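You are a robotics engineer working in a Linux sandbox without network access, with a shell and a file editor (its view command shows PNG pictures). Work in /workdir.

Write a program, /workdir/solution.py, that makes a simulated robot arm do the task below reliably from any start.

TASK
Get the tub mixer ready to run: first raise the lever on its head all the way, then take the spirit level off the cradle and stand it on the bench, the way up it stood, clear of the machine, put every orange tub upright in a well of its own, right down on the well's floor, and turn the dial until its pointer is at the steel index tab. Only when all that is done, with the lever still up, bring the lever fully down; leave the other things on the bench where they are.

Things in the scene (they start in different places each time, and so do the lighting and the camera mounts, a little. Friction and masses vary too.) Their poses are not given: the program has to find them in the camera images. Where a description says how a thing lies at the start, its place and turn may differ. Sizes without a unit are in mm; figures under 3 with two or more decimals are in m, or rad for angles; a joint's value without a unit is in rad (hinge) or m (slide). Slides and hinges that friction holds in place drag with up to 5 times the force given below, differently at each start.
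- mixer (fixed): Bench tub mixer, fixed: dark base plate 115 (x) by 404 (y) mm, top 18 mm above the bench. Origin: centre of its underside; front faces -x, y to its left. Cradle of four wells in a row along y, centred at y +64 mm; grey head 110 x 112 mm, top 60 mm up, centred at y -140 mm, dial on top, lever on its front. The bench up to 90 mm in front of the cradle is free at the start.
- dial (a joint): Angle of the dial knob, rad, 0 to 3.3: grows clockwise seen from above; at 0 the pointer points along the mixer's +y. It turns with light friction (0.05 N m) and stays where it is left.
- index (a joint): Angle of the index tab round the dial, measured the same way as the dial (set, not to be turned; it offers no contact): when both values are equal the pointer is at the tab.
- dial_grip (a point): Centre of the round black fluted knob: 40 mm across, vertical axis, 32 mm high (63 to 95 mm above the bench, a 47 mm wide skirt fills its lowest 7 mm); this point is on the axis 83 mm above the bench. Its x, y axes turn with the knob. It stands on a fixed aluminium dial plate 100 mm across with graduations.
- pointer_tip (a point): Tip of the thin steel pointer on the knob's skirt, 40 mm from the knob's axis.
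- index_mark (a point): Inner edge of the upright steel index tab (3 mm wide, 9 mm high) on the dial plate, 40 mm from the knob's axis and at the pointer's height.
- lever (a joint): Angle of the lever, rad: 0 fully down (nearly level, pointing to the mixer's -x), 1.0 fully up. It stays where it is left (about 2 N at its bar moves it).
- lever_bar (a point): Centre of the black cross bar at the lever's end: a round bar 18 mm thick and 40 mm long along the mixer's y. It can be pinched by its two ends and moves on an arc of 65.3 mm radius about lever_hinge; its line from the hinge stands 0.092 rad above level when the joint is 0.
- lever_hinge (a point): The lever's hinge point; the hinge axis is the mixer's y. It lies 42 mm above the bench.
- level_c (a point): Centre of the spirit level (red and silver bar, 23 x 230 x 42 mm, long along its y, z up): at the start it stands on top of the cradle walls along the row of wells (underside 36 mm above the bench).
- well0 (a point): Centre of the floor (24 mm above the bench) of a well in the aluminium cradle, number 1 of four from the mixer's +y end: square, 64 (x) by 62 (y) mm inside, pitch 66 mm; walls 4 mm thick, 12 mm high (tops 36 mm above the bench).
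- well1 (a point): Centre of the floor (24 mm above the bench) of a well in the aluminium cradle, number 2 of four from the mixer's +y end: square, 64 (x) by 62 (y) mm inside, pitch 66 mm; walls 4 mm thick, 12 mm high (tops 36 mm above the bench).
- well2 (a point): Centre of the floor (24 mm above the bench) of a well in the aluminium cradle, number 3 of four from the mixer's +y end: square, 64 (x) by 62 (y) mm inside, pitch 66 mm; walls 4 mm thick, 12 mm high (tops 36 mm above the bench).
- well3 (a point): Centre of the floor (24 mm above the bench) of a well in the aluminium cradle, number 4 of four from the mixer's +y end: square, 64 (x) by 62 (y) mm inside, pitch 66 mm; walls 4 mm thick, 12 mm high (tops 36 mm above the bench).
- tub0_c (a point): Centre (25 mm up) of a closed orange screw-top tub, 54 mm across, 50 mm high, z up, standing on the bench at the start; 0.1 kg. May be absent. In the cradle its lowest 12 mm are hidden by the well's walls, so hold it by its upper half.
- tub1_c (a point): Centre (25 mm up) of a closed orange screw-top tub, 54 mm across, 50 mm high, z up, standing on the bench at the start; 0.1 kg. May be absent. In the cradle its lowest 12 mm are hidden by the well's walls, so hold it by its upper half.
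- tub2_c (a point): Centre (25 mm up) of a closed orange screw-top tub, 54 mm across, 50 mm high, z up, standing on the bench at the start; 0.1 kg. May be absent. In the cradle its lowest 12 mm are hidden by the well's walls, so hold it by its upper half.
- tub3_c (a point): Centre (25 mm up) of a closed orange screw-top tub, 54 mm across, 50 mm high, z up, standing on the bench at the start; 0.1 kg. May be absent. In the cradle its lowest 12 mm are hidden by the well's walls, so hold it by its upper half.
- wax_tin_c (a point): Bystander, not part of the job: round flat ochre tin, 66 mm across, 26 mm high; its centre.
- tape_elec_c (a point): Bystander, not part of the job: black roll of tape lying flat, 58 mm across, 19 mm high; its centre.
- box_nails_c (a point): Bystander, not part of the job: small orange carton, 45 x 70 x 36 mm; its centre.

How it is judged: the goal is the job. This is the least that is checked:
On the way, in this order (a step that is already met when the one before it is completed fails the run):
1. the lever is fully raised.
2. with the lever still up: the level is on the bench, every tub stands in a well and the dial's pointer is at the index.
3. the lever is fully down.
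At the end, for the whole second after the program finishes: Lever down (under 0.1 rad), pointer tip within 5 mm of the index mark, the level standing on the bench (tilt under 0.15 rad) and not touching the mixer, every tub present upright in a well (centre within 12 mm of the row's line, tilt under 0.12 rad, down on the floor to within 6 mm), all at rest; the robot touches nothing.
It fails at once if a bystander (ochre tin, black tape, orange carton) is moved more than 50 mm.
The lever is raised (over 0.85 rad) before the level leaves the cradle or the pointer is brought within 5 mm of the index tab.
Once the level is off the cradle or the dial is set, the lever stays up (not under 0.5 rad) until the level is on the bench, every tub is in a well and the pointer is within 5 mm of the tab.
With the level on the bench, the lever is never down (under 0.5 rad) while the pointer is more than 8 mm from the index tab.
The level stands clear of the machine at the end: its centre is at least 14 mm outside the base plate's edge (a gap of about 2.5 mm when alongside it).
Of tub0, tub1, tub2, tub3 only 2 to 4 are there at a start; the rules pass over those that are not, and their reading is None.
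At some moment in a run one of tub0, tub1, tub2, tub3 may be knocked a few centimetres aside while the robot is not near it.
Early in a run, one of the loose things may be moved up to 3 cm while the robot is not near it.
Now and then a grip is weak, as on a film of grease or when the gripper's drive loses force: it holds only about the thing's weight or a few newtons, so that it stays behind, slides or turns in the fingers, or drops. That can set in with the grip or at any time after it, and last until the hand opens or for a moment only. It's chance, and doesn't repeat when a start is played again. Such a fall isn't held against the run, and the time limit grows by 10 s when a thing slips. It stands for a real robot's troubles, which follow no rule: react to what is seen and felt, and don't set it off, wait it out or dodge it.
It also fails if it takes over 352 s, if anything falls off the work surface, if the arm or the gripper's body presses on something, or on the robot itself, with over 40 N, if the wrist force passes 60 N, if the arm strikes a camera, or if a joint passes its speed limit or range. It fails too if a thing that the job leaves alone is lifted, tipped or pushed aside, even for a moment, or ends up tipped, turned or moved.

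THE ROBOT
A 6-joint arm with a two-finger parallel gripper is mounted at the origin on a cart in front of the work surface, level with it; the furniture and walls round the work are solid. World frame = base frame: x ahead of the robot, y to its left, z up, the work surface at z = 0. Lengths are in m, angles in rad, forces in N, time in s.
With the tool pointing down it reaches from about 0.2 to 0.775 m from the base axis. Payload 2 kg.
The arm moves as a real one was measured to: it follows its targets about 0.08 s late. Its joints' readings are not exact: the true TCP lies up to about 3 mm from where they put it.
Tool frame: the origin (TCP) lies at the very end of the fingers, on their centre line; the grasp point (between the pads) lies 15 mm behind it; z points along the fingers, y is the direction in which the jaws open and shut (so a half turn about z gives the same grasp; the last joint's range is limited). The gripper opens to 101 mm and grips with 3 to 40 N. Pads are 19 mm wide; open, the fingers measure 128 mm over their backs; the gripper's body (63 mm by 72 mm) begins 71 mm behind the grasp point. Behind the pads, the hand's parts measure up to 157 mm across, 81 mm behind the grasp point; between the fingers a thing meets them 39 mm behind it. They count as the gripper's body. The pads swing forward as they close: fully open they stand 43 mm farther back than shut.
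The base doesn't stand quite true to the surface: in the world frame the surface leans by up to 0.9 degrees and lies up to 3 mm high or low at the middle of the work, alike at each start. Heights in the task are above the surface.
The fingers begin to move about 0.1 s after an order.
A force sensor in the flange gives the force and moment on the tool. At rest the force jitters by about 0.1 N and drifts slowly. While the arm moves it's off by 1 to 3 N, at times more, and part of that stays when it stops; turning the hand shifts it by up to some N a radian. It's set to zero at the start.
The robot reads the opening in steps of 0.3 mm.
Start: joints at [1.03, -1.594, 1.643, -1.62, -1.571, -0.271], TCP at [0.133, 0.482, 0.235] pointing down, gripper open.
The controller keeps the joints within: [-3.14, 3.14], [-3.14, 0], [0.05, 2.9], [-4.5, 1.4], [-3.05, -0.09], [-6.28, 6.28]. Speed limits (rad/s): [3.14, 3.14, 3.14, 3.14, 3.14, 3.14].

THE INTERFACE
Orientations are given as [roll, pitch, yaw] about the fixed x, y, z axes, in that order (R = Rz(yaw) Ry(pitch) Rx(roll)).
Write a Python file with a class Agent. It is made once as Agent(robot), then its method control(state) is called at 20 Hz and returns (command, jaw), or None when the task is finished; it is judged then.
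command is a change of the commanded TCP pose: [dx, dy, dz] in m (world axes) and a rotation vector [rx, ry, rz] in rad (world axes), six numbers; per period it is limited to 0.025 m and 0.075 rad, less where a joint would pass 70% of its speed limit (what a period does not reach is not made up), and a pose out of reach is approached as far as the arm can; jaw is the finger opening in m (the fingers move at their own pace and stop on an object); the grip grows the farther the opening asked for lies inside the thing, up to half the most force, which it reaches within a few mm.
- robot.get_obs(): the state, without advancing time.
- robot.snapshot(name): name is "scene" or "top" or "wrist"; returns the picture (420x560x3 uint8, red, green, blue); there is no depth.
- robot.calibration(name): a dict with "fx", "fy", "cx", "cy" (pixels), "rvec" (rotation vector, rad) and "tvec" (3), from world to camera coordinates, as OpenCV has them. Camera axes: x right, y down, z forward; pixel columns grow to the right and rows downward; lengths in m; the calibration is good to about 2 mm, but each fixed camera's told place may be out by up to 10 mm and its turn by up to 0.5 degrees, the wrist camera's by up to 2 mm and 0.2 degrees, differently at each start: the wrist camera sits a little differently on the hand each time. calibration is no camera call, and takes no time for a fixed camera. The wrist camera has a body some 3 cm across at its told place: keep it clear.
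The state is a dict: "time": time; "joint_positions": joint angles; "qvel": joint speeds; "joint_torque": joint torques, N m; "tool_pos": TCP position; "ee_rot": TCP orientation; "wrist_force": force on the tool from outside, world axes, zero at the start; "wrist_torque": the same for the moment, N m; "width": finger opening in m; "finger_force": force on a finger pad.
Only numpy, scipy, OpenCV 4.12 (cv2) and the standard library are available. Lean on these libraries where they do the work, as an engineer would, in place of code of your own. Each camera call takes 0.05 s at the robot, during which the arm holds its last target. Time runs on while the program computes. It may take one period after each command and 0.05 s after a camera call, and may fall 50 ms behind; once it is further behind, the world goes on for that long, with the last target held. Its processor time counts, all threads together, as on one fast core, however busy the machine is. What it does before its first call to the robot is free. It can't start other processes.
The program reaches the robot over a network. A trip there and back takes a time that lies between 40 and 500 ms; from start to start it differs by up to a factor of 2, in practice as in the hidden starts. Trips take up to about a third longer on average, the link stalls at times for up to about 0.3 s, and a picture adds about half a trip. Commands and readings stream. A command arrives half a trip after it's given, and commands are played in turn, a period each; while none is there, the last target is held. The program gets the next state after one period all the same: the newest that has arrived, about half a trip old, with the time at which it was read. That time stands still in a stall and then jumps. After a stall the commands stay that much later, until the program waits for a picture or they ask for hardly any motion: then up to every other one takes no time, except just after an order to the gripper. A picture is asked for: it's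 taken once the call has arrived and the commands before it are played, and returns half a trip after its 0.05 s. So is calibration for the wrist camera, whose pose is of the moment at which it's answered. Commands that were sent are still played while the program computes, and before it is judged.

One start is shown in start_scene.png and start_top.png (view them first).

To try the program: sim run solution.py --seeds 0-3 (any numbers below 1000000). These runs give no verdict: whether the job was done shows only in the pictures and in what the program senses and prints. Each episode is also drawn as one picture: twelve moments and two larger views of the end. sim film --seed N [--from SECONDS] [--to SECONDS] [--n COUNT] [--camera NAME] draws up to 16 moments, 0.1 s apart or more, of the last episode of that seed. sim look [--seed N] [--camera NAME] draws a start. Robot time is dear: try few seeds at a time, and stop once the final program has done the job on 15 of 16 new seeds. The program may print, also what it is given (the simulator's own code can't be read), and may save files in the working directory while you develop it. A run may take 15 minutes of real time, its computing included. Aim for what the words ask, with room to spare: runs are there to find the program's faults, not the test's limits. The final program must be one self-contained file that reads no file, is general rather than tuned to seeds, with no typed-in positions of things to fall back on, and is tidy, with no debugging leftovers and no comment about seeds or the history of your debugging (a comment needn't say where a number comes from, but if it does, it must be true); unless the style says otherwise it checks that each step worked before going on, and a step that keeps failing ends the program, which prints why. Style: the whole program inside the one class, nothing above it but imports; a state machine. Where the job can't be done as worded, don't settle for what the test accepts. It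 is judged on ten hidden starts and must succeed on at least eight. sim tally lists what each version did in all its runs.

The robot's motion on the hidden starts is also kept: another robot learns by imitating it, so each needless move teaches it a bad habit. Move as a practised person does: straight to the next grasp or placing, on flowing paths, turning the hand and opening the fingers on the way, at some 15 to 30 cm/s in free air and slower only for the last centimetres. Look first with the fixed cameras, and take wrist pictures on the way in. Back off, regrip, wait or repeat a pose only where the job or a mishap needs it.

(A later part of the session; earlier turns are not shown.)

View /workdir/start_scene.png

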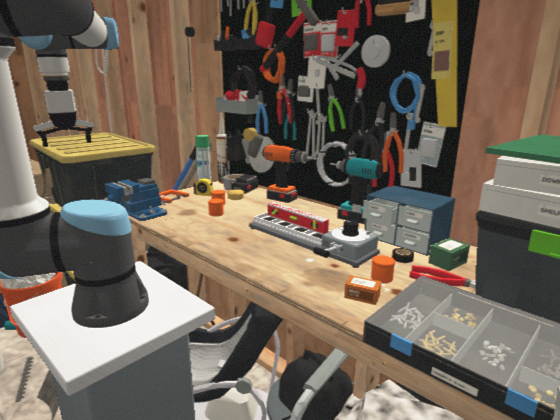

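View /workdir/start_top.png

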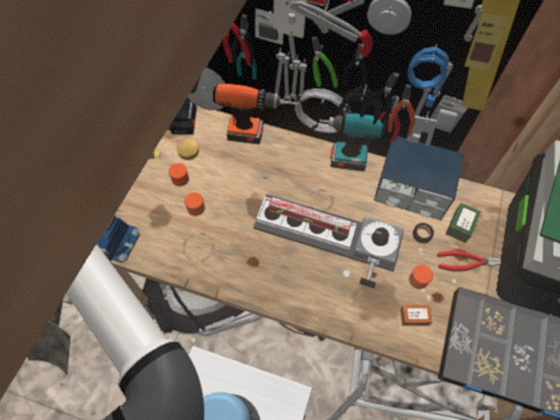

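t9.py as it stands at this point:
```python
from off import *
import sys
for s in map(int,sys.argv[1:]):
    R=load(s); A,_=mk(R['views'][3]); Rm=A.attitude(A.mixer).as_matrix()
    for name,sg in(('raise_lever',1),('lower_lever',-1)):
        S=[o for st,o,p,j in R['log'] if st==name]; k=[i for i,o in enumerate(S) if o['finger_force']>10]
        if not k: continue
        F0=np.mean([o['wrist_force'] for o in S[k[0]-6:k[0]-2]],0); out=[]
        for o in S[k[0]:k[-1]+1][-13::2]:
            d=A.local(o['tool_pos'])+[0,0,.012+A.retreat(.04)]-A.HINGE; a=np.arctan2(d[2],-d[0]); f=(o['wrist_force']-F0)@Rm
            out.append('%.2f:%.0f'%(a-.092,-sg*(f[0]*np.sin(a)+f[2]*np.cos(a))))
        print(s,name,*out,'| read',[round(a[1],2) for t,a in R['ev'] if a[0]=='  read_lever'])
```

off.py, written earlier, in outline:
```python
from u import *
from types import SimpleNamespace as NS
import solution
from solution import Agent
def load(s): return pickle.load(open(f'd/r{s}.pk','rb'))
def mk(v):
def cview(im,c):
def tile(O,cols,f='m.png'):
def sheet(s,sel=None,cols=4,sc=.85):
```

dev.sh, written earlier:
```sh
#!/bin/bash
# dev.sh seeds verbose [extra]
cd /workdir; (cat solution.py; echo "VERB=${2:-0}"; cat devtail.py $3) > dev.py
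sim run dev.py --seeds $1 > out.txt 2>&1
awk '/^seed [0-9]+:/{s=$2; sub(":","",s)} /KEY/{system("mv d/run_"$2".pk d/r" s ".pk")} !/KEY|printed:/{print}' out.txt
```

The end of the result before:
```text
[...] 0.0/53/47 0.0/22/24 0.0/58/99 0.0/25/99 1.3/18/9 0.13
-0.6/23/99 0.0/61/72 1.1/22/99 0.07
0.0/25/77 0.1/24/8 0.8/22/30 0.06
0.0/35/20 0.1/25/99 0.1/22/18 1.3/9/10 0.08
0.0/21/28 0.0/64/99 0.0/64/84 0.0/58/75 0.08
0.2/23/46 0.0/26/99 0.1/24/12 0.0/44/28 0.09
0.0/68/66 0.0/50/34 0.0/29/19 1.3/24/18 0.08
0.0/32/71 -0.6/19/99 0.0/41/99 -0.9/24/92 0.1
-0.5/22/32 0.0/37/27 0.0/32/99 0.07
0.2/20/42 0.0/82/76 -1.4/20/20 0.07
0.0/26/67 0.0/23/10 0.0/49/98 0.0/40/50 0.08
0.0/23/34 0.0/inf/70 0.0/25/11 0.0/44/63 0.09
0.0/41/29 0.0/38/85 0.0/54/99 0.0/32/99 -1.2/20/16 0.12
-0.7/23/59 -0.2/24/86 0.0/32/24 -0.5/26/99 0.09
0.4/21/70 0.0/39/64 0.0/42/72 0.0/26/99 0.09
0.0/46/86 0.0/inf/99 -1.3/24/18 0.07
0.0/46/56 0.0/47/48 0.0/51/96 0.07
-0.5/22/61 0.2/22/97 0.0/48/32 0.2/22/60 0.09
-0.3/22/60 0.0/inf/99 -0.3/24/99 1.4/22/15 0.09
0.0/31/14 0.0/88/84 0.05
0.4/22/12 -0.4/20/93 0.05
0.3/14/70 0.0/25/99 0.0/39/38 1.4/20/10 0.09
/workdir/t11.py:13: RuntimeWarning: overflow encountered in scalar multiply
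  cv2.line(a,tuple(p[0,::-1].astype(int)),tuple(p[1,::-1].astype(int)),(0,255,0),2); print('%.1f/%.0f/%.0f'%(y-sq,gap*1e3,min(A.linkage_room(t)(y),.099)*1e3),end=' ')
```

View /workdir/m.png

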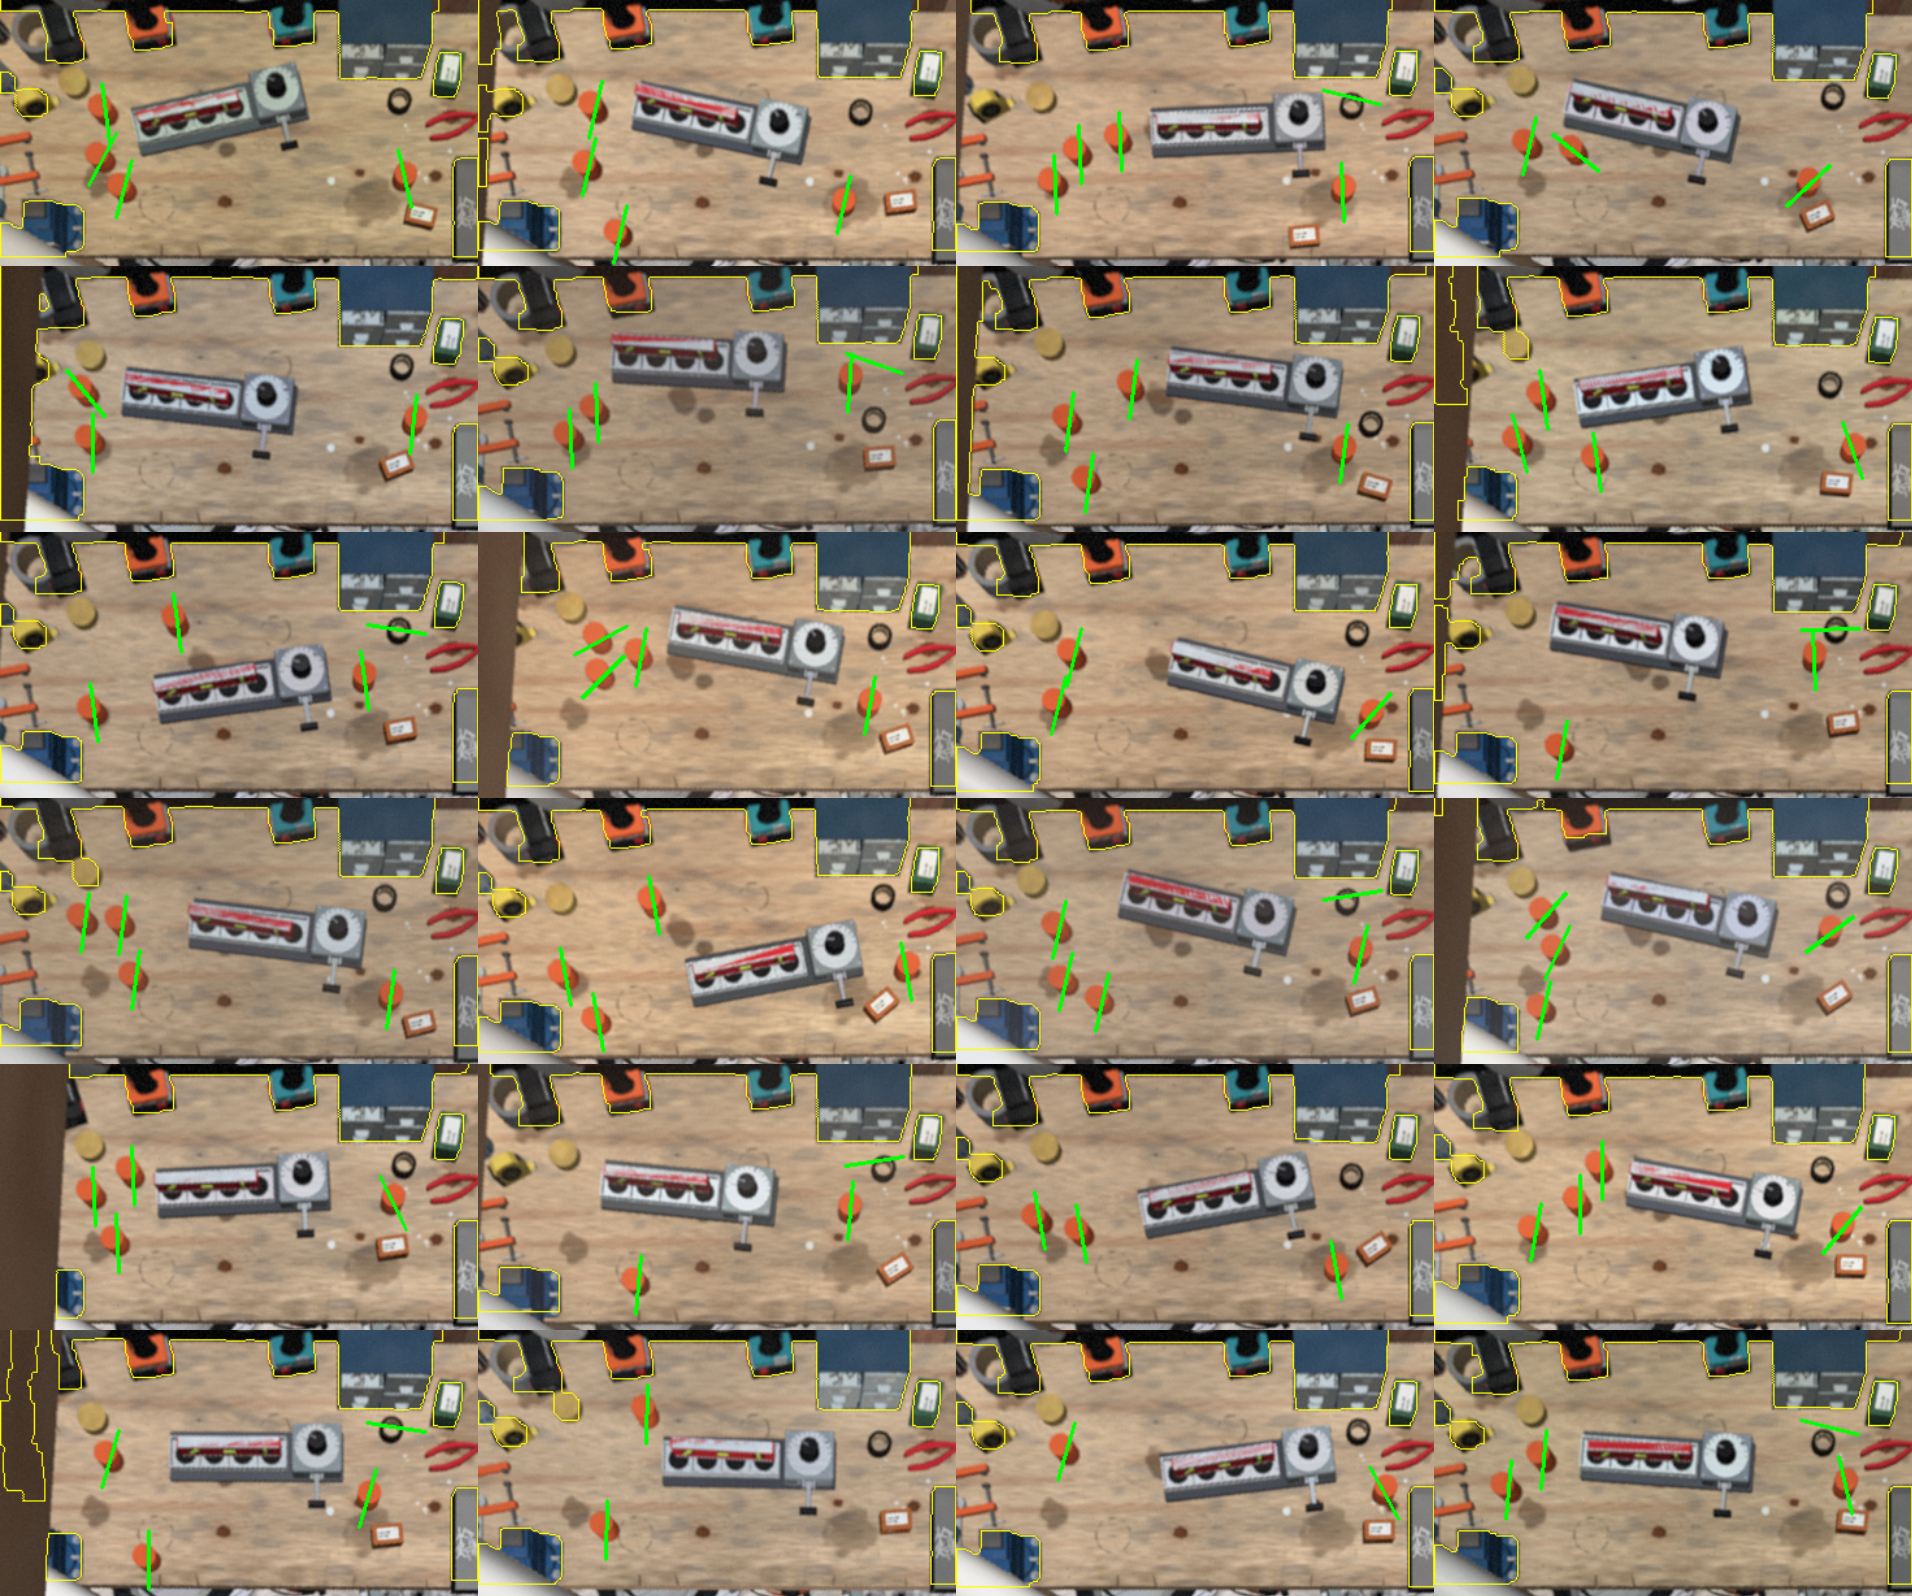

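```bash
cd /workdir; sim run solution.py --seeds 2014 | grep -v drawn;  ./dev.sh 2007 0 | grep -v drawn; python3 t9.py 2007; python3 -c "
from off import *
tile([v['im'][...,::-1] for v in load(2007)['views'] if v['name']=='wrist' and v['state'] in('read_head','raise_lever','check_ready','lower_lever')],2)"
```

View /workdir/m.png

```text
seed 2014: stopped at 41.46 s: the force at the wrist passed 60 N (41.46 s, 0.5 s of it while the program computed)
  peaks (forces smoothed over 0.04 s; joint_speed as a share of its limit): {'wrist_N': 60.42, 'joint_speed': 0.39}
1 run
seed 2007: ran (49.53 s, 0.46 s of it while the program computed)
  peaks (forces smoothed over 0.04 s; joint_speed as a share of its limit): {'wrist_N': 19.29, 'joint_speed': 0.43}
1 run
2007 raise_lever 0.51:13 0.64:13 0.78:13 0.91:13 0.99:12 1.05:13 1.06:13 | read [0.01, 0.99, 0.99, 0.0]
2007 lower_lever 0.67:12 0.52:12 0.40:13 0.23:12 0.14:12 0.08:12 0.07:18 | read [0.01, 0.99, 0.99, 0.0]
```

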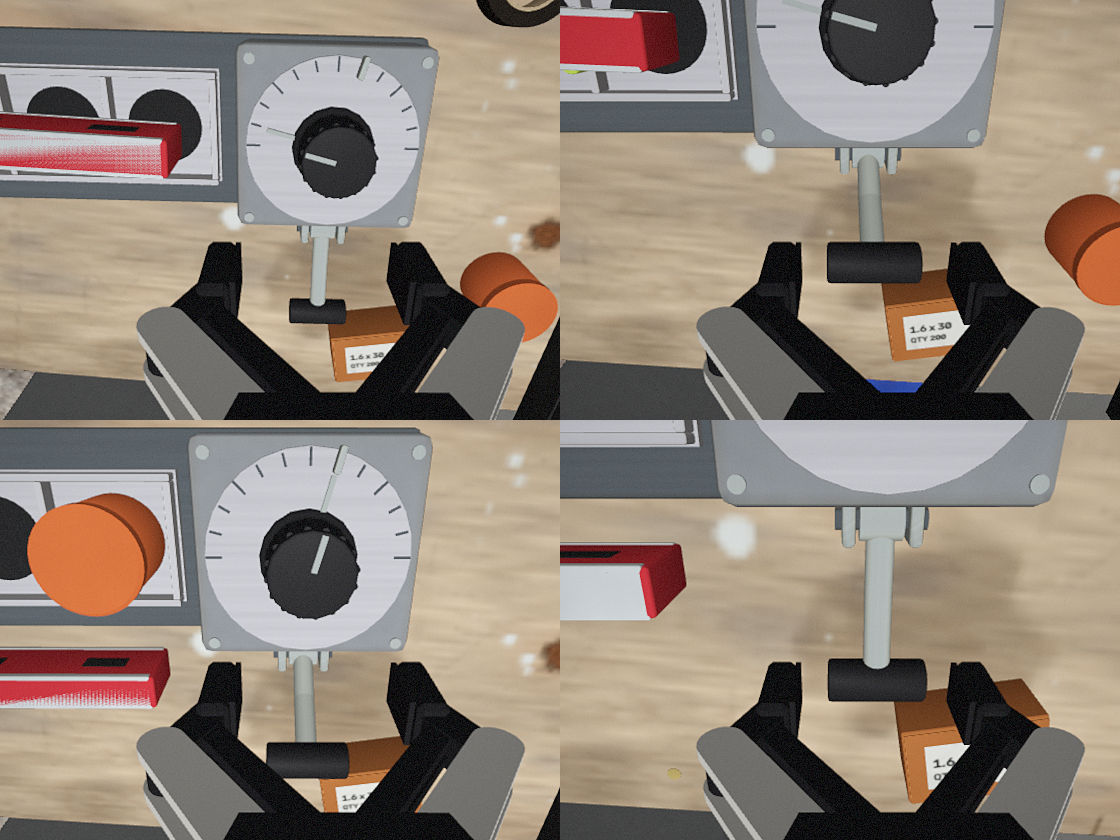

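```bash
cd /workdir && cat solution.py; cat dev.sh devtail.py; ls pics | grep 2014
```

```bash
cd /workdir && sim film --seed 2014 --from 37.5 --to 41.5 --n 12 --camera scene; sim tally | tail -30
```

```text
from types import SimpleNamespace

import cv2
import numpy as np
from scipy.optimize import least_squares, linear_sum_assignment, minimize
from scipy.spatial.transform import Rotation


class Agent:
    """Gets the tub mixer ready: lever up, level off, tubs in, dial set, lever down.

    A state machine. Each state is a generator that yields one command per
    period and returns the name of the next state.

    A pose is [x, y, z, yaw, tilt], turned by Rz(yaw) Ry(tilt); with no tilt
    the hand points down, its camera on the side of its yaw.
    """

    # The mixer, in its own frame; CRADLE_HALF and PLATE are half sizes.
    DIAL = np.array([0.0, -0.140, 0.063])
    KNOB_TOP = 0.095
    HINGE = np.array([-0.0623, -0.140, 0.042])
    LEVER_ARM = 0.0653
    LEVER_RISE = 0.092
    WELLS = np.array([[0.0, 0.163 - 0.066 * i, 0.024] for i in range(4)])
    CRADLE = np.array([0.0, 0.064, 0.036])
    CRADLE_HALF = np.array([0.036, 0.134])
    PLATE = np.array([0.0575, 0.202])
    PLATE_TOP = 0.018

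    # Half sizes of the loose things; their origin is their centre.
    LEVEL = np.array([0.0115, 0.115, 0.021])
    TUB_RADIUS = 0.027
    TUB_HALF = 0.025
    TOPPLED = 0.7               # the tilt beyond which a tub does not right itself

    # Grips: the thing's width, how far inside it the jaws are ordered, and how far
    # the fingertips reach past its origin. What is set down is held lightly, so
    # that it slides in the fingers if it meets something early.
    BAR_GRIP = SimpleNamespace(width=0.040, squeeze=0.006, depth=0.005)
    KNOB_GRIP = SimpleNamespace(width=0.040, squeeze=0.006, depth=0.020)
    LEVEL_GRIP = SimpleNamespace(width=0.023, squeeze=0.0012, depth=0.0)
    TUB_GRIP = SimpleNamespace(width=0.054, squeeze=0.0015, depth=0.008)
    SHALLOW_TUB_GRIP = SimpleNamespace(width=0.054, squeeze=0.0015, depth=-0.006)
    GAP = 0.022                 # how much wider than the thing the jaws open

    # A fully open finger's inner corner on the camera's side, in the tool frame.
    OPEN_TIP = (0.0091, 0.0504, -0.0439)

    # Motion, and how often one kind of failure may come up.
    PERIOD = 0.05
    SPEED = 0.27
    NEAR_SPEED = 0.06
    TURN_SPEED = 1.35
    ACCEL = 0.8
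    REACH = 0.80
    TRIES = 5

    def __init__(self, robot):
        self.robot = robot
        self.obs = None
        self.pose = None            # the commanded pose of the hand
        self.home = None
        self.jaw = 0.101
        self.grip = None            # the grip in use
        self.grip_force = 0.0
        self.last_held = None       # where the hand last felt its load
        self.lens = None
        self.mount = None
        self.top = None
        self.tubs_in_top = []       # point sets that enclose the tubs in the top picture
        self.bench_edge = None
        self.mixer = None
        self.lever = self.dial = self.index = None
        self.level = None
        self.level_spot = None
        self.level_done = False
        self.tub_count = 0
        self.tubs = []              # poses of the waiting tubs, the next one first
        self.filled = set()         # wells with a tub seated
        self.failures = {}
        self.enter("survey")

    # ------------------------------------------------------------ state machine

    def control(self, state):
        self.obs = state
        while self.state != "done":
            try:
                return next(self.action)
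            except StopIteration as finished:
                self.enter(finished.value)
        return None

    def enter(self, state):
        self.state = state
        self.action = None if state == "done" else getattr(self, state)()

    def retry(self, state, why):
        """The state that repairs a failure, unless this one keeps coming back."""
        self.failures[why] = self.failures.get(why, 0) + 1
        if self.failures[why] >= self.TRIES:
            return self.give_up(why)
        print(f"{why}; trying again")
        return state

    def give_up(self, why):
        print(f"Stopped, job not done: {why}")
        return "withdraw"

    def next_step(self):
        """The first part of the preparation that is still to do."""
        if self.lever < 0.92:
            return "raise_lever"
        if not self.level_done:
            return "pick_level"
        if len(self.filled) < self.tub_count:
            return "pick_tub" if self.tubs else "survey_tubs"
        if abs(self.index - self.dial) > 0.06:
            return "turn_dial"
        return "check_ready"

    # ------------------------------------------------------------------- states

    def survey(self):
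        """Find the mixer and the tubs from above, and calibrate the wrist camera."""
        if self.pose is None:
            self.pose = self.home = np.r_[self.obs["tool_pos"], self.obs["ee_rot"][2], 0.0]
            self.calibrate_wrist()
        yield self.command(self.pose)
        self.top = self.fixed_view("top")
        self.mixer = self.find_mixer(self.top)
        if self.mixer is None:
            return self.retry("survey", "the mixer is not in the top picture")
        self.bench_edge = self.find_bench_edge(self.top)
        self.tub_count = len(self.find_tubs(self.top))
        if not 2 <= self.tub_count <= len(self.WELLS):
            return self.retry("survey", "the top picture does not show 2 to 4 tubs")
        return "read_head"

    def read_head(self):
        """On the way to the lever, measure the mixer, its dial and its lever."""
        yield from self.move([self.at([-0.030, -0.130, 0.140])], jaw=self.BAR_GRIP.width + self.GAP)
        view = yield from self.wrist_view()
        rough = self.mixer.copy()
        centre, _ = self.find_dials(view, self.at(self.DIAL)[:2], 0.09)[0]
        self.mixer[:2] += centre - self.at(self.DIAL)[:2]
        measured = self.refine_mixer(view, rough=True)
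        self.top.origin = self.top.origin + self.mixer[:3] - rough[:3]
        if not measured:
            return self.retry("read_head", "the mixer is not clear in the wrist picture")
        self.take_tubs_from_top()
        self.lever = self.read_lever(view)
        self.dial = self.read_pointer(view)
        self.index = None if self.dial is None else self.read_index(view)
        if self.index is None:
            return self.retry("read_head", "the dial cannot be read")
        return self.next_step()

    def raise_lever(self):
        yield from self.swing_lever(1.045)
        step = self.next_step()
        return self.retry(step, "the lever is not fully up") if step == "raise_lever" else step

    def pick_level(self):
        """Look at the level, and grip it unless it already stands clear."""
        guess = self.at(self.CRADLE + [0, 0, self.LEVEL[2]]) if self.level is None else self.level
        rise = 0.120 + 0.04 * self.failures.get("the level cannot be made out", 0)
        look = self.offset(guess, [-0.018, -0.020, rise], 0.25)
        yield from self.travel(look, jaw=self.LEVEL_GRIP.width + self.GAP)
        view = yield from self.wrist_view()
        level, stands = self.find_level(view, guess)
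        if level is None:
            return self.retry("pick_level", "the level cannot be made out")
        if not stands:
            return self.give_up("the level has fallen on its side, and this hand cannot stand it up")
        self.level = level
        if self.level_is_clear():
            self.level_done = True
            return self.next_step()
        self.hide(view, self.place(level, self.box(self.LEVEL + 0.003)))
        self.refine_mixer(view)
        self.level_spot = self.choose_level_spot(view)

        grip = self.grip_pose(level, self.LEVEL_GRIP, np.pi / 2)
        on_cradle = self.local(level)[2] > self.CRADLE[2]
        yield from self.move([self.above(grip, 0.055), grip], slow_end=0.02,
                             jaw=self.jaw if on_cradle else self.LEVEL_GRIP.width + self.GAP / 2)
        if not (yield from self.close(self.LEVEL_GRIP)):
            yield from self.release()
            return self.retry("pick_level", "the grip on the level failed")
        return "place_level"

    def place_level(self):
        goal = self.grip_pose(self.level_spot, self.LEVEL_GRIP, np.pi / 2)
        path = [self.above(self.pose, 0.032), self.above(goal, 0.016), self.above(goal, 0.0005)]
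        start, end = self.local(self.pose)[0], self.local(goal)[0]
        if start > -0.04:
            past_wall = path[0] + (path[1] - path[0]) * (start + 0.05) / (start - end)
            path.insert(1, self.raised(past_wall, path[0][2] - 0.004))
        held = yield from self.carry(path, blend=0.014)
        yield from self.release()
        if not held:
            self.level = np.r_[self.last_held[:2], self.level[2:]]
            return self.retry("pick_level", "the level slipped")
        self.level = self.level_spot
        self.level_done = self.level_stands((yield from self.wrist_view()))
        if not self.level_done:
            return self.retry("pick_level", "the level is not standing where it was put")
        return self.next_step()

    def pick_tub(self):
        """Take the nearest tub, leaving those beside the head until last."""
        self.tubs.sort(key=lambda t: self.apart(t, self.pose) + (self.local(t)[1] < self.WELLS[-1][1]))
        guess = self.tubs[0]
        yaw, _ = self.choose_grip_yaw(self.top, guess, self.mixer[3] + np.pi / 2)
        look = np.r_[guess[:2], guess[2] + 0.105, yaw, 0.0]
        yield from self.travel(look, jaw=self.TUB_GRIP.width + self.GAP)
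        view = yield from self.wrist_view()
        if not self.update_tubs(view):
            return self.retry("find_tub", "a tub is not standing where expected")

        tub = self.tubs[0]
        yaw, gap = self.choose_grip_yaw(view, tub, yaw)
        grip = self.TUB_GRIP if gap > 0.005 else self.SHALLOW_TUB_GRIP
        hand = self.grip_pose(np.r_[tub[:3], yaw, 0], grip)
        yield from self.move([self.above(hand, 0.055), hand], slow_end=0.02)
        if not (yield from self.close(grip)):
            yield from self.release()
            return self.retry("pick_tub", "the grip on a tub failed")
        return "place_tub"

    def place_tub(self):
        tub = self.tubs.pop(0)
        well = self.choose_well()
        seat = self.seat(well)
        goal = self.grip_pose(self.above(seat, 0.0005), self.grip, np.pi / 2)
        held = yield from self.carry(self.tub_route(goal), blend=0.03)
        yield from self.release()
        if not held and self.apart(self.last_held, seat) > 0.01:
            return self.tub_dropped(tub)
        if self.well_of(self.fit_tub((yield from self.wrist_view()), seat)) != well:
            self.tubs.insert(0, seat)
            return self.retry("find_tub", "a tub is not down in its well")
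        self.filled.add(well)
        return self.next_step()

    def find_tub(self):
        """Look from higher up for the first waiting tub, however it lies."""
        guess = self.tubs.pop(0)
        look = np.r_[guess[:2], self.mixer[2] + 0.19, self.pose[3], 0.0]
        yield from self.travel(look, jaw=self.TUB_GRIP.width + self.GAP)
        view = yield from self.wrist_view()
        self.update_wells(view)
        level, stands = self.find_level(view, self.level)
        if stands:
            self.level = level
            self.level_done = self.level_is_clear()
        if len(self.filled) + len(self.tubs) >= self.tub_count:
            return self.next_step()
        tub = self.fit_fallen_tub(view, guess)
        if tub is None:
            return self.retry("survey_tubs", "a tub is missing")
        self.tubs.insert(0, tub)
        if tub[4] < 0.15 and self.on_bench(tub):
            tub[3:] = 0
            return "pick_tub"
        return "pick_fallen_tub"

    def survey_tubs(self):
        """With the arm out of its way, look for the missing tubs with the top camera."""
        yield from self.travel(self.home)
        view = self.fixed_view("top")
        view.origin = self.top.origin
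        self.top = view
        self.take_tubs_from_top(least=0.72)
        if not self.tubs:
            return self.give_up("a tub is nowhere to be seen")
        return "find_tub"

    def pick_fallen_tub(self):
        """Grip a tub that leans or lies, after a closer look from the side it is taken."""
        yaw = self.choose_fallen_yaw(self.tubs[0])
        look = np.r_[self.tubs[0][:2], self.tubs[0][2] + 0.105, yaw, 0.0]
        yield from self.travel(look, jaw=self.TUB_GRIP.width + self.GAP)
        view = yield from self.wrist_view()
        guess = self.tubs.pop(0)
        tub = self.fit_fallen_tub(view, guess)
        self.tubs.insert(0, guess if tub is None else tub)
        if tub is None:
            return self.retry("find_tub", "a fallen tub cannot be made out")

        yaw = self.choose_fallen_yaw(tub)
        toppled = tub[4] > self.TOPPLED
        room = tub[2] - self.floor_under(self.fingers(tub, yaw)) - 0.005
        grip = SimpleNamespace(
            width=2 * self.TUB_HALF if self.by_its_ends(tub, yaw) else self.TUB_GRIP.width,
            squeeze=0.002, depth=min(self.TUB_GRIP.depth if toppled else 0.0, room))
        hand = np.r_[tub[:3], yaw, 0.0 if toppled else self.lean(tub, yaw)]
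        entry = np.r_[self.place(hand, [0, 0, 0.055]), hand[3:]]
        yield from self.move([entry, self.grip_pose(hand, grip)], blend=0.02, slow_end=0.04)
        if not (yield from self.close(grip)):
            yield from self.release()
            return self.retry("find_tub", "the grip on a fallen tub failed")
        return "stand_tub" if toppled else "place_tub"

    def stand_tub(self):
        """Carry a toppled tub to free bench and tilt the hand until the tub stands.

        One that is upside down, or had to be taken by its ends, is left lying there
        and taken again.
        """
        tub = self.tubs.pop(0)
        tilt = 0.0 if self.by_its_ends(tub, self.pose[3]) else -min(tub[4], 1.1)
        lid_yaw = np.pi / 2 + (0.0 if tilt else tub[3] - self.pose[3])
        spot = self.choose_standing_spot()
        hand = np.r_[spot[:2], self.mixer[2] + (0.039 if tilt else 0.033), np.pi / 2, tilt]
        goal = self.grip_pose(hand, self.grip)
        height = max(self.skyline([self.pose, goal], 0.05) + 0.04, self.pose[2] + 0.04)
        path = [self.raised(self.pose, height), self.raised(goal, height), goal]
        held = yield from self.carry(path, blend=0.03, speed=0.18)
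        yield from self.release()
        if not held:
            return self.tub_dropped(tub)
        yield from self.move([self.above(goal, 0.06), np.r_[spot[:2], spot[2] + 0.105, np.pi / 2, 0]],
                             speed=0.18, slow_start=0.015)
        if tub[4] + tilt > 1.0:
            self.tubs.insert(0, np.r_[spot[:3], lid_yaw, np.pi / 2])
            return self.retry("pick_fallen_tub", "a tub needs a second turn")
        self.tubs.insert(0, spot)
        return self.retry("pick_tub", "a tub had toppled")

    def turn_dial(self):
        """Take the knob so that the turn ends with the hand square to the lever."""
< truncated lines 335-1059 >
...ter
        pixels = self.project(view, self.place(dial, rim[usable]))
        tab = self.box(np.array([0.0015, 0.0045, 0.0045])) + [0, 0.0445, 0.0045]

        def score(angle):
            corners = self.project(view, self.place(dial - [0, 0, 0, angle, 0], tab))
            outline = cv2.convexHull(np.float32(corners))[:, 0]
            sides = np.roll(outline, -1, 0) - outline
            near = abs(angles[usable] - angle) < 0.2
            arms = pixels[near][:, None] - outline
            inside = (sides[:, 0] * arms[..., 1] - sides[:, 1] * arms[..., 0] > 0).all(axis=1)
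            return darkness[usable][near][inside].sum() / (inside.sum() + 100)
        coarse = max(np.arange(0, 3.31, 0.03), key=score)
        fine = coarse + np.arange(-0.1, 0.101, 0.005)
        scores = np.array([score(a) for a in fine])
        if scores.max() < 0.02:
            return None
        return float(np.average(fine, weights=np.maximum(scores - 0.5 * scores.max(), 0)))

    def find_level(self, view, guess):
        """The level's pose, or None, and whether it stands; its red ends span its outline."""
        zone = np.zeros_like(view.visible)
        around = self.place(guess, self.box(self.LEVEL + [0.07, 0.06, 0]))
        cv2.fillConvexPoly(zone, self.hull(view, around), 1)
        red = cv2.morphologyEx(zone * self.red(view) * view.visible, cv2.MORPH_OPEN, np.ones((2, 2)))
        if red.sum() < 100:
            return None, False
        angles = np.arange(32) * np.pi / 16
        directions = np.array([np.cos(angles), np.sin(angles)])
        extent = (cv2.convexHull(cv2.findNonZero(red))[:, 0] @ directions).max(axis=0)

        def errors(x, half):
            corners = self.project(view, self.place(guess + np.r_[x, 0], self.box(half - 0.0005)))
            return np.r_[(corners @ directions).max(axis=0) - extent, x[2] / 0.01]
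        standing, lying = (least_squares(errors, np.zeros(4), x_scale=[0.01, 0.01, 0.01, 0.1], args=[half])
                           for half in (self.LEVEL, self.LEVEL[::-1]))
        best = min(standing, lying, key=lambda fit: fit.cost)
        pose = guess + np.r_[best.x, 0]
        if np.sqrt(np.mean(best.fun ** 2)) > 2.5 or self.local(pose)[2] < 0:
            return None, False
        return pose, best is standing

    def level_stands(self, view):
        """Whether the level's narrow top runs on from the fingers with bench either side."""
        wood = np.float32(self.wooden(view))

        def share(x):
            strip = np.linspace([x, 0.02, self.LEVEL[2]], [x, 0.07, self.LEVEL[2]], 30)
            return self.sample(view, wood, self.place(self.level, strip)[None]).mean()
        return share(0.0) < 0.3 and share(-0.02) > 0.5 and share(0.02) > 0.5

    def find_tubs(self, view, least=0.8):
        """Rough poses of tubs on the bench: discs in reach that are at least this orange."""
        step = 0.003
        grid = self.grid([self.REACH / 2, 0.0], 0.6, step, self.mixer[2] + 2 * self.TUB_HALF)
        orange = self.sample(view, np.float32(self.orange(view) * view.visible), grid)
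        disc = np.float32(np.hypot(*np.mgrid[-9:10, -9:10]) * step < self.TUB_RADIUS)
        score = cv2.filter2D(orange, -1, disc / disc.sum())
        score[(np.linalg.norm(grid[..., :2], axis=2) > self.REACH) | (grid[..., 0] < self.bench_edge)] = 0
        tubs = []
        while len(tubs) < 8:
            _, best, _, (j, i) = cv2.minMaxLoc(score)
            if best < least:
                break
            tubs.append(np.r_[grid[i, j, :2], self.mixer[2] + self.TUB_HALF, 0.0, 0.0])
            cv2.circle(score, (j, i), 15, 0, -1)
        return tubs

    def take_tubs_from_top(self, least=0.8):
        """Take the waiting tubs to be those that the top picture shows outside the filled wells."""
        seen = self.find_tubs(self.top, least)
        self.tubs_in_top = [self.place(t, self.tub_shape() * 1.3) for t in seen]
        self.tubs = [t for t in seen if all(self.apart(t, self.seat(i)) > 0.03 for i in self.filled)]

    def fit_tub(self, view, guess):
        """The exact pose of an upright tub near the guess, from its outline."""
        shape = self.tub_shape()
        orange = np.uint8(self.orange(view))

        def outline(pose):
            pixels = np.float32(self.project(view, self.place(pose, shape)))
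            rim = cv2.convexHull(pixels, returnPoints=False)[:, 0]
            beyond = pixels[rim] + 0.15 * (pixels[rim] - pixels[rim].mean(axis=0))
            merged = cv2.remap(orange, beyond[None], None, cv2.INTER_NEAREST)[0] > 0
            points = shape[rim[~merged]] if merged.mean() < 0.5 else shape[rim]
            return points, np.cross(points, [0, 0, 1]) / self.TUB_RADIUS
        shade = view.image[..., 0] - view.image[..., 1]
        pose, match = self.fit_edges(view, shade, outline, guess, [0.01, 0.01, 0.004, 0, 0], (14, 7, 3, 3))
        return pose if match > 0.75 and not self.inverted(view, pose) else None

    def inverted(self, view, tub):
        """Whether a tub shows the bright underside of its lid at its foot."""
        eye = self.attitude(tub).inv().apply(view.origin - tub[:3])
        if np.hypot(*eye[:2]) < 0.25 * eye[2]:
            return False
        side = self.tub_side(view, tub, np.arange(-0.026, 0.0, 0.0005))
        colour = self.sample(view, view.image[..., 0] - view.image[..., 1], side)
        return np.percentile(colour[:-6].max(axis=0) / np.maximum(colour[-6:].mean(axis=0), 1), 15) > 1.35

    def update_tubs(self, view):
        """Correct the waiting tubs by a wrist picture; true if the first was seen standing."""
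        seen = [self.fit_tub(view, t) for t in self.find_tubs(view)]
        seen = [t for t in seen if t is not None and self.on_bench(t)]
        if not seen:
            return False
        apart = np.minimum(self.apart(np.array(self.tubs)[:, None], np.array(seen)), 0.12)
        matches = [(i, j) for i, j in zip(*linear_sum_assignment(apart)) if apart[i, j] < 0.12]
        for i, j in matches:
            self.tubs[i] = seen[j]
        return any(i == 0 for i, _ in matches)

    def update_wells(self, view):
        """Note tubs that a wrist picture shows seated in wells thought to be empty."""
        for well in set(range(len(self.WELLS))) - self.filled:
            lid = self.circle(self.above(self.seat(well), self.TUB_HALF)[:3], 0.018, 12)[None]
            if self.sample(view, np.float32(self.orange(view) * view.visible), lid).mean() > 0.9:
                if self.well_of(self.fit_tub(view, self.seat(well))) == well:
                    self.filled.add(well)

    def emptied_wells(self, view):
        """The filled wells in which a fixed camera sees no orange, allowing for its error."""
        wells = sorted(self.filled)
        lids = np.array([self.circle(self.seat(i)[:3] + [0, 0, 0.022], 0.021, 12) for i in wells])
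        pixels = self.project(view, lids)
        orange = np.float32(self.orange(view))
        shares = max((cv2.remap(orange, np.float32(pixels + shift), None, cv2.INTER_LINEAR).mean(axis=1)
                      for shift in np.mgrid[-6:7, -7:8].reshape(2, -1).T), key=sum)
        return [i for i, share in zip(wells, shares) if share < 0.7]

    def fit_fallen_tub(self, view, guess):
        """The pose of the unexplained tub nearest the guess, whichever way it points.

        A ray-cast lid and body are matched to the orange pixels and their shading.
        """
        for known in self.tubs + [self.seat(i) for i in self.filled]:
            self.hide(view, self.place(known, self.tub_shape() * 1.12))
        found = self.find_tubs(view, least=0.6)
        if not found:
            return None
        near = self.project(view, min(found, key=lambda t: self.apart(t, guess))[:3] + [0, 0, 0.015])
        window = np.round(near).astype(int) + np.mgrid[-100:101:2, -100:101:2].reshape(2, -1).T
        window = window[((window >= 0) & (window < view.grey.shape[::-1])).all(axis=1)]
        window = window[view.visible[window[:, 1], window[:, 0]] > 0]
        orange = self.orange(view)[window[:, 1], window[:, 0]]
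        core = orange & (np.linalg.norm(window - near, axis=1) < 80)
        centre, size = window[core].mean(axis=0), np.sqrt(4 * core.sum() / np.pi)
        keep = np.linalg.norm(window - centre, axis=1) < 1.45 * size
        window, orange = window[keep], orange[keep]
        shade = view.image[window[:, 1], window[:, 0], 0]
        shade = shade / shade[orange].mean()

        def rays(pixels):
            ray = np.c_[(pixels - view.centre) / view.focal, np.ones(len(pixels))] @ view.axes.T
            return ray / np.linalg.norm(ray, axis=1)[:, None]
        sight = rays(window)

        def cost(pose):
            surface = self.cast_tub(pose, view.origin, sight)
            inside = surface.any(axis=1)
            both = inside & orange
            if both.sum() < 50:
                return 10.0
            terms = surface[both]
            weights = np.linalg.solve(terms.T @ terms + 1e-3 * np.eye(terms.shape[1]), terms.T @ shade[both])
            return (inside ^ orange).sum() / orange.sum() + np.std(terms @ weights - shade[both])

        def refine(pose, budget):
            simplex = pose + np.vstack([np.zeros(5), np.diag([0.003, 0.003, 0.008, 0.25, 0.2])])
            return minimize(cost, pose, method="Nelder-Mead",
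                            options=dict(initial_simplex=simplex, maxfev=budget, xatol=1e-4))
        place = view.origin + rays(centre[None])[0] * 0.0305 * view.focal[0] / size
        starts = [np.r_[place, yaw, tilt] for tilt in (0.15, 0.5, 1.0, 1.57)
                  for yaw in np.arange(12) * np.pi / 6]
        best = min((refine(pose, 70) for pose in sorted(starts, key=cost)[:7]), key=lambda fit: fit.fun)
        best = refine(best.x, 200)
        if best.fun > 0.25:
            return None
        axis = self.attitude(best.x).apply([0, 0, 1])

        # Its range is the least sure: draw it back along the line of sight out of what it rests on.
        place = best.x[:3]
        in_cradle = self.outside(place, self.at(self.CRADLE), self.CRADLE_HALF) == 0
        lowest = self.mixer[2] + self.TUB_HALF + in_cradle * self.WELLS[0][2]
        place = place + (view.origin - place) * max(lowest - place[2], 0) / (view.origin[2] - place[2])
        up, down = (np.r_[place, np.arctan2(a[1], a[0]), np.arccos(np.clip(a[2], -1, 1))]
                    for a in sorted((axis, -axis), key=lambda a: -a[2]))
        if up[4] < self.TOPPLED:
            return down if self.inverted(view, up) else up
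        return max(up, down, key=lambda pose: self.seam(view, pose))

    def seam(self, view, tub):
        """How clearly the picture shows the edge of a lid where this pose puts it."""
        side = self.tub_side(view, tub, np.arange(0.012, 0.021, 0.0005))
        shade = self.sample(view, view.image[..., 0], side)
        return np.median(abs(shade[2:] - shade[:-2]).max(axis=0))

    def tub_side(self, view, tub, heights):
        """Rows of points at these heights round the side of a tub that faces the camera."""
        eye = self.attitude(tub).inv().apply(view.origin - tub[:3])
        angles, heights = np.meshgrid(np.arctan2(eye[1], eye[0]) + np.linspace(-1.0, 1.0, 25), heights)
        return self.place(tub, np.dstack([0.026 * np.cos(angles), 0.026 * np.sin(angles), heights]))

    def cast_tub(self, pose, origin, sight):
        """For each ray, terms that describe the tub surface it meets; zeros if it misses."""
        turn = self.attitude(pose).as_matrix()
        eye, ray = (origin - pose[:3]) @ turn, sight @ turn
        flat = (ray[:, :2] ** 2).sum(axis=1) + 1e-12
        closest = -ray[:, :2] @ eye[:2] / flat
        miss = eye[:2] @ eye[:2] - flat * closest ** 2
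        nearest, terms = np.full(len(ray), np.inf), np.zeros((len(ray), 8))
        for part, (radius, ends) in enumerate(((0.0256, (-0.0238, 0.017)), (0.0268, (0.017, 0.0238)))):
            half = np.sqrt(np.maximum(radius ** 2 - miss, 0) / flat)
            planes = (np.array(ends)[:, None] - eye[2]) / (ray[:, 2] + 1e-12)
            entry = np.maximum(closest - half, planes.min(axis=0))
            hit = (entry < np.minimum(closest + half, planes.max(axis=0))) & (entry < nearest)
            nearest[hit] = entry[hit]
            on_side = closest[hit] - half[hit] >= entry[hit]
            x, y = on_side * (eye[:2] + entry[hit, None] * ray[hit, :2]).T / radius
            terms[hit] = np.column_stack([x, y, x * y, x * x, on_side, on_side * part,
                                          ~on_side * part, ~on_side * (1 - part)])
        return terms
#!/bin/bash
# dev.sh seeds verbose [extra]
cd /workdir; (cat solution.py; echo "VERB=${2:-0}"; cat devtail.py $3) > dev.py
sim run dev.py --seeds $1 > out.txt 2>&1
awk '/^seed [0-9]+:/{s=$2; sub(":","",s)} /KEY/{system("mv d/run_"$2".pk d/r" s ".pk")} !/KEY|printed:/{print}' out.txt

import pickle
Base=Agent
class Agent(Base):
    def __init__(s,robot):
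        s.views=[]; s.log=[]; s.ev=[]
        Base.__init__(s,robot)
    def note(s,*a):
        t=s.obs['time'] if s.obs else 0
        s.ev.append((t,a)); 
        if VERB: print('%.2f'%t,*[np.round(x,4) if isinstance(x,(np.ndarray,float)) else x for x in a])
    def enter(s,st):
        s.note('>',st); Base.enter(s,st)
    def keep(s,name,v):
        s.views.append(dict(name=name,state=s.state,t=s.obs['time'],im=v.image.astype(np.uint8),axes=v.axes,origin=v.origin,focal=v.focal,centre=v.centre,visible=v.visible.copy(),obs=s.obs,pose=s.pose.copy(),
          me={k:pickle.loads(pickle.dumps(getattr(s,k,None))) for k in('mixer','level','tubs','filled','dial','index','lever','level_spot','mount','bench_edge')}))
    def fixed_view(s,n):
        v=Base.fixed_view(s,n); s.keep(n,v); return v
    def wrist_view(s,*a,**k):
        v=yield from Base.wrist_view(s,*a,**k); s.keep('wrist',v); return v
    def fit_edges(s,*a):
        r=Base.fit_edges(s,*a); s.note('  fit',r[0],float(r[1]),'moved',(r[0]-a[3])*1e3); return r
    def control(s,st):
        try: r=Base.control(s,st)
        except Exception:
            import traceback; print(traceback.format_exc()); r=None
        s.log.append((s.state,st,s.pose.copy(),s.jaw))
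        if r is None or (s.state in("place_tub","place_level","pick_fallen_tub") and np.linalg.norm(st["wrist_force"])>30 and not print("HIGH",s.state,st["time"],st["wrist_force"].round(),st["finger_force"]) and 0):
            k='%07d'%int(-s.views[1]['origin'][1]*1e7)
            pickle.dump(dict(views=s.views,log=s.log,ev=s.ev),open(f'/workdir/d/run_{k}.pk','wb')); print('KEY',k)
        return r
def _w(n):
    def f(s,*a,**k):
        r=getattr(Base,n)(s,*a,**k); s.note('  '+n,r); return r
    setattr(Agent,n,f)
for n in('read_lever','read_pointer','read_index','find_level','level_stands','choose_grip_yaw','choose_well','fit_fallen_tub','emptied_wells','choose_fallen_yaw','choose_standing_spot'): _w(n)
film_98_2014.png
film_99_2014.png
```

```text
picture: /workdir/pics/part_3_2014.png
versions 1-8: 47 runs
version 9, dev.py: 3 runs, on seeds 7-9; peak wrist force 28 N, highest fall 0 mm, largest shift of a thing to be left alone 0 mm
version 10, dev.py: 4 runs, on seeds 10-13; peak wrist force 62 N, highest fall 50 mm, largest shift of a thing to be left alone 0 mm
version 11, dev.py: 4 runs, on seeds 12-15; peak wrist force 47 N, highest fall 30 mm, largest shift of a thing to be left alone 0 mm
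version 12, dev.py: 6 runs, on seeds 16-21; peak wrist force 62 N, highest fall 47 mm, largest shift of a thing to be left alone 0 mm
version 13, dev.py: 6 runs, on seeds 100-105; peak wrist force 27 N, highest fall 0 mm, largest shift of a thing to be left alone 0 mm
version 14, dev.py: 3 runs, on seeds 106-108; peak wrist force 18 N, highest fall 0 mm, largest shift of a thing to be left alone 0 mm
version 15, dev.py: 3 runs, on seeds 22-24; peak wrist force 19 N, highest fall 44 mm, largest shift of a thing to be left alone 0 mm
version 16, dev.py: 3 runs, on seeds 25-27; peak wrist force 63 N, highest fall 17 mm, largest shift of a thing to be left alone 0 mm
version 17, dev.py: 3 runs, on seeds 26-28; peak wrist force 24 N, highest fall 16 mm, largest shift of a thing to be left alone 0 mm
version 18, solution.py: 16 runs, on seeds 2000-2015; peak wrist force 64 N, highest fall 0 mm, largest shift of a thing to be left alone 0 mm
version 19, solution.py as it stands: 1 runs, on seeds 2014; peak wrist force 60 N, highest fall 0 mm, largest shift of a thing to be left alone 0 mm
version 20, dev.py: 1 runs, on seeds 2007; peak wrist force 19 N, highest fall 0 mm, largest shift of a thing to be left alone 0 mm
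```

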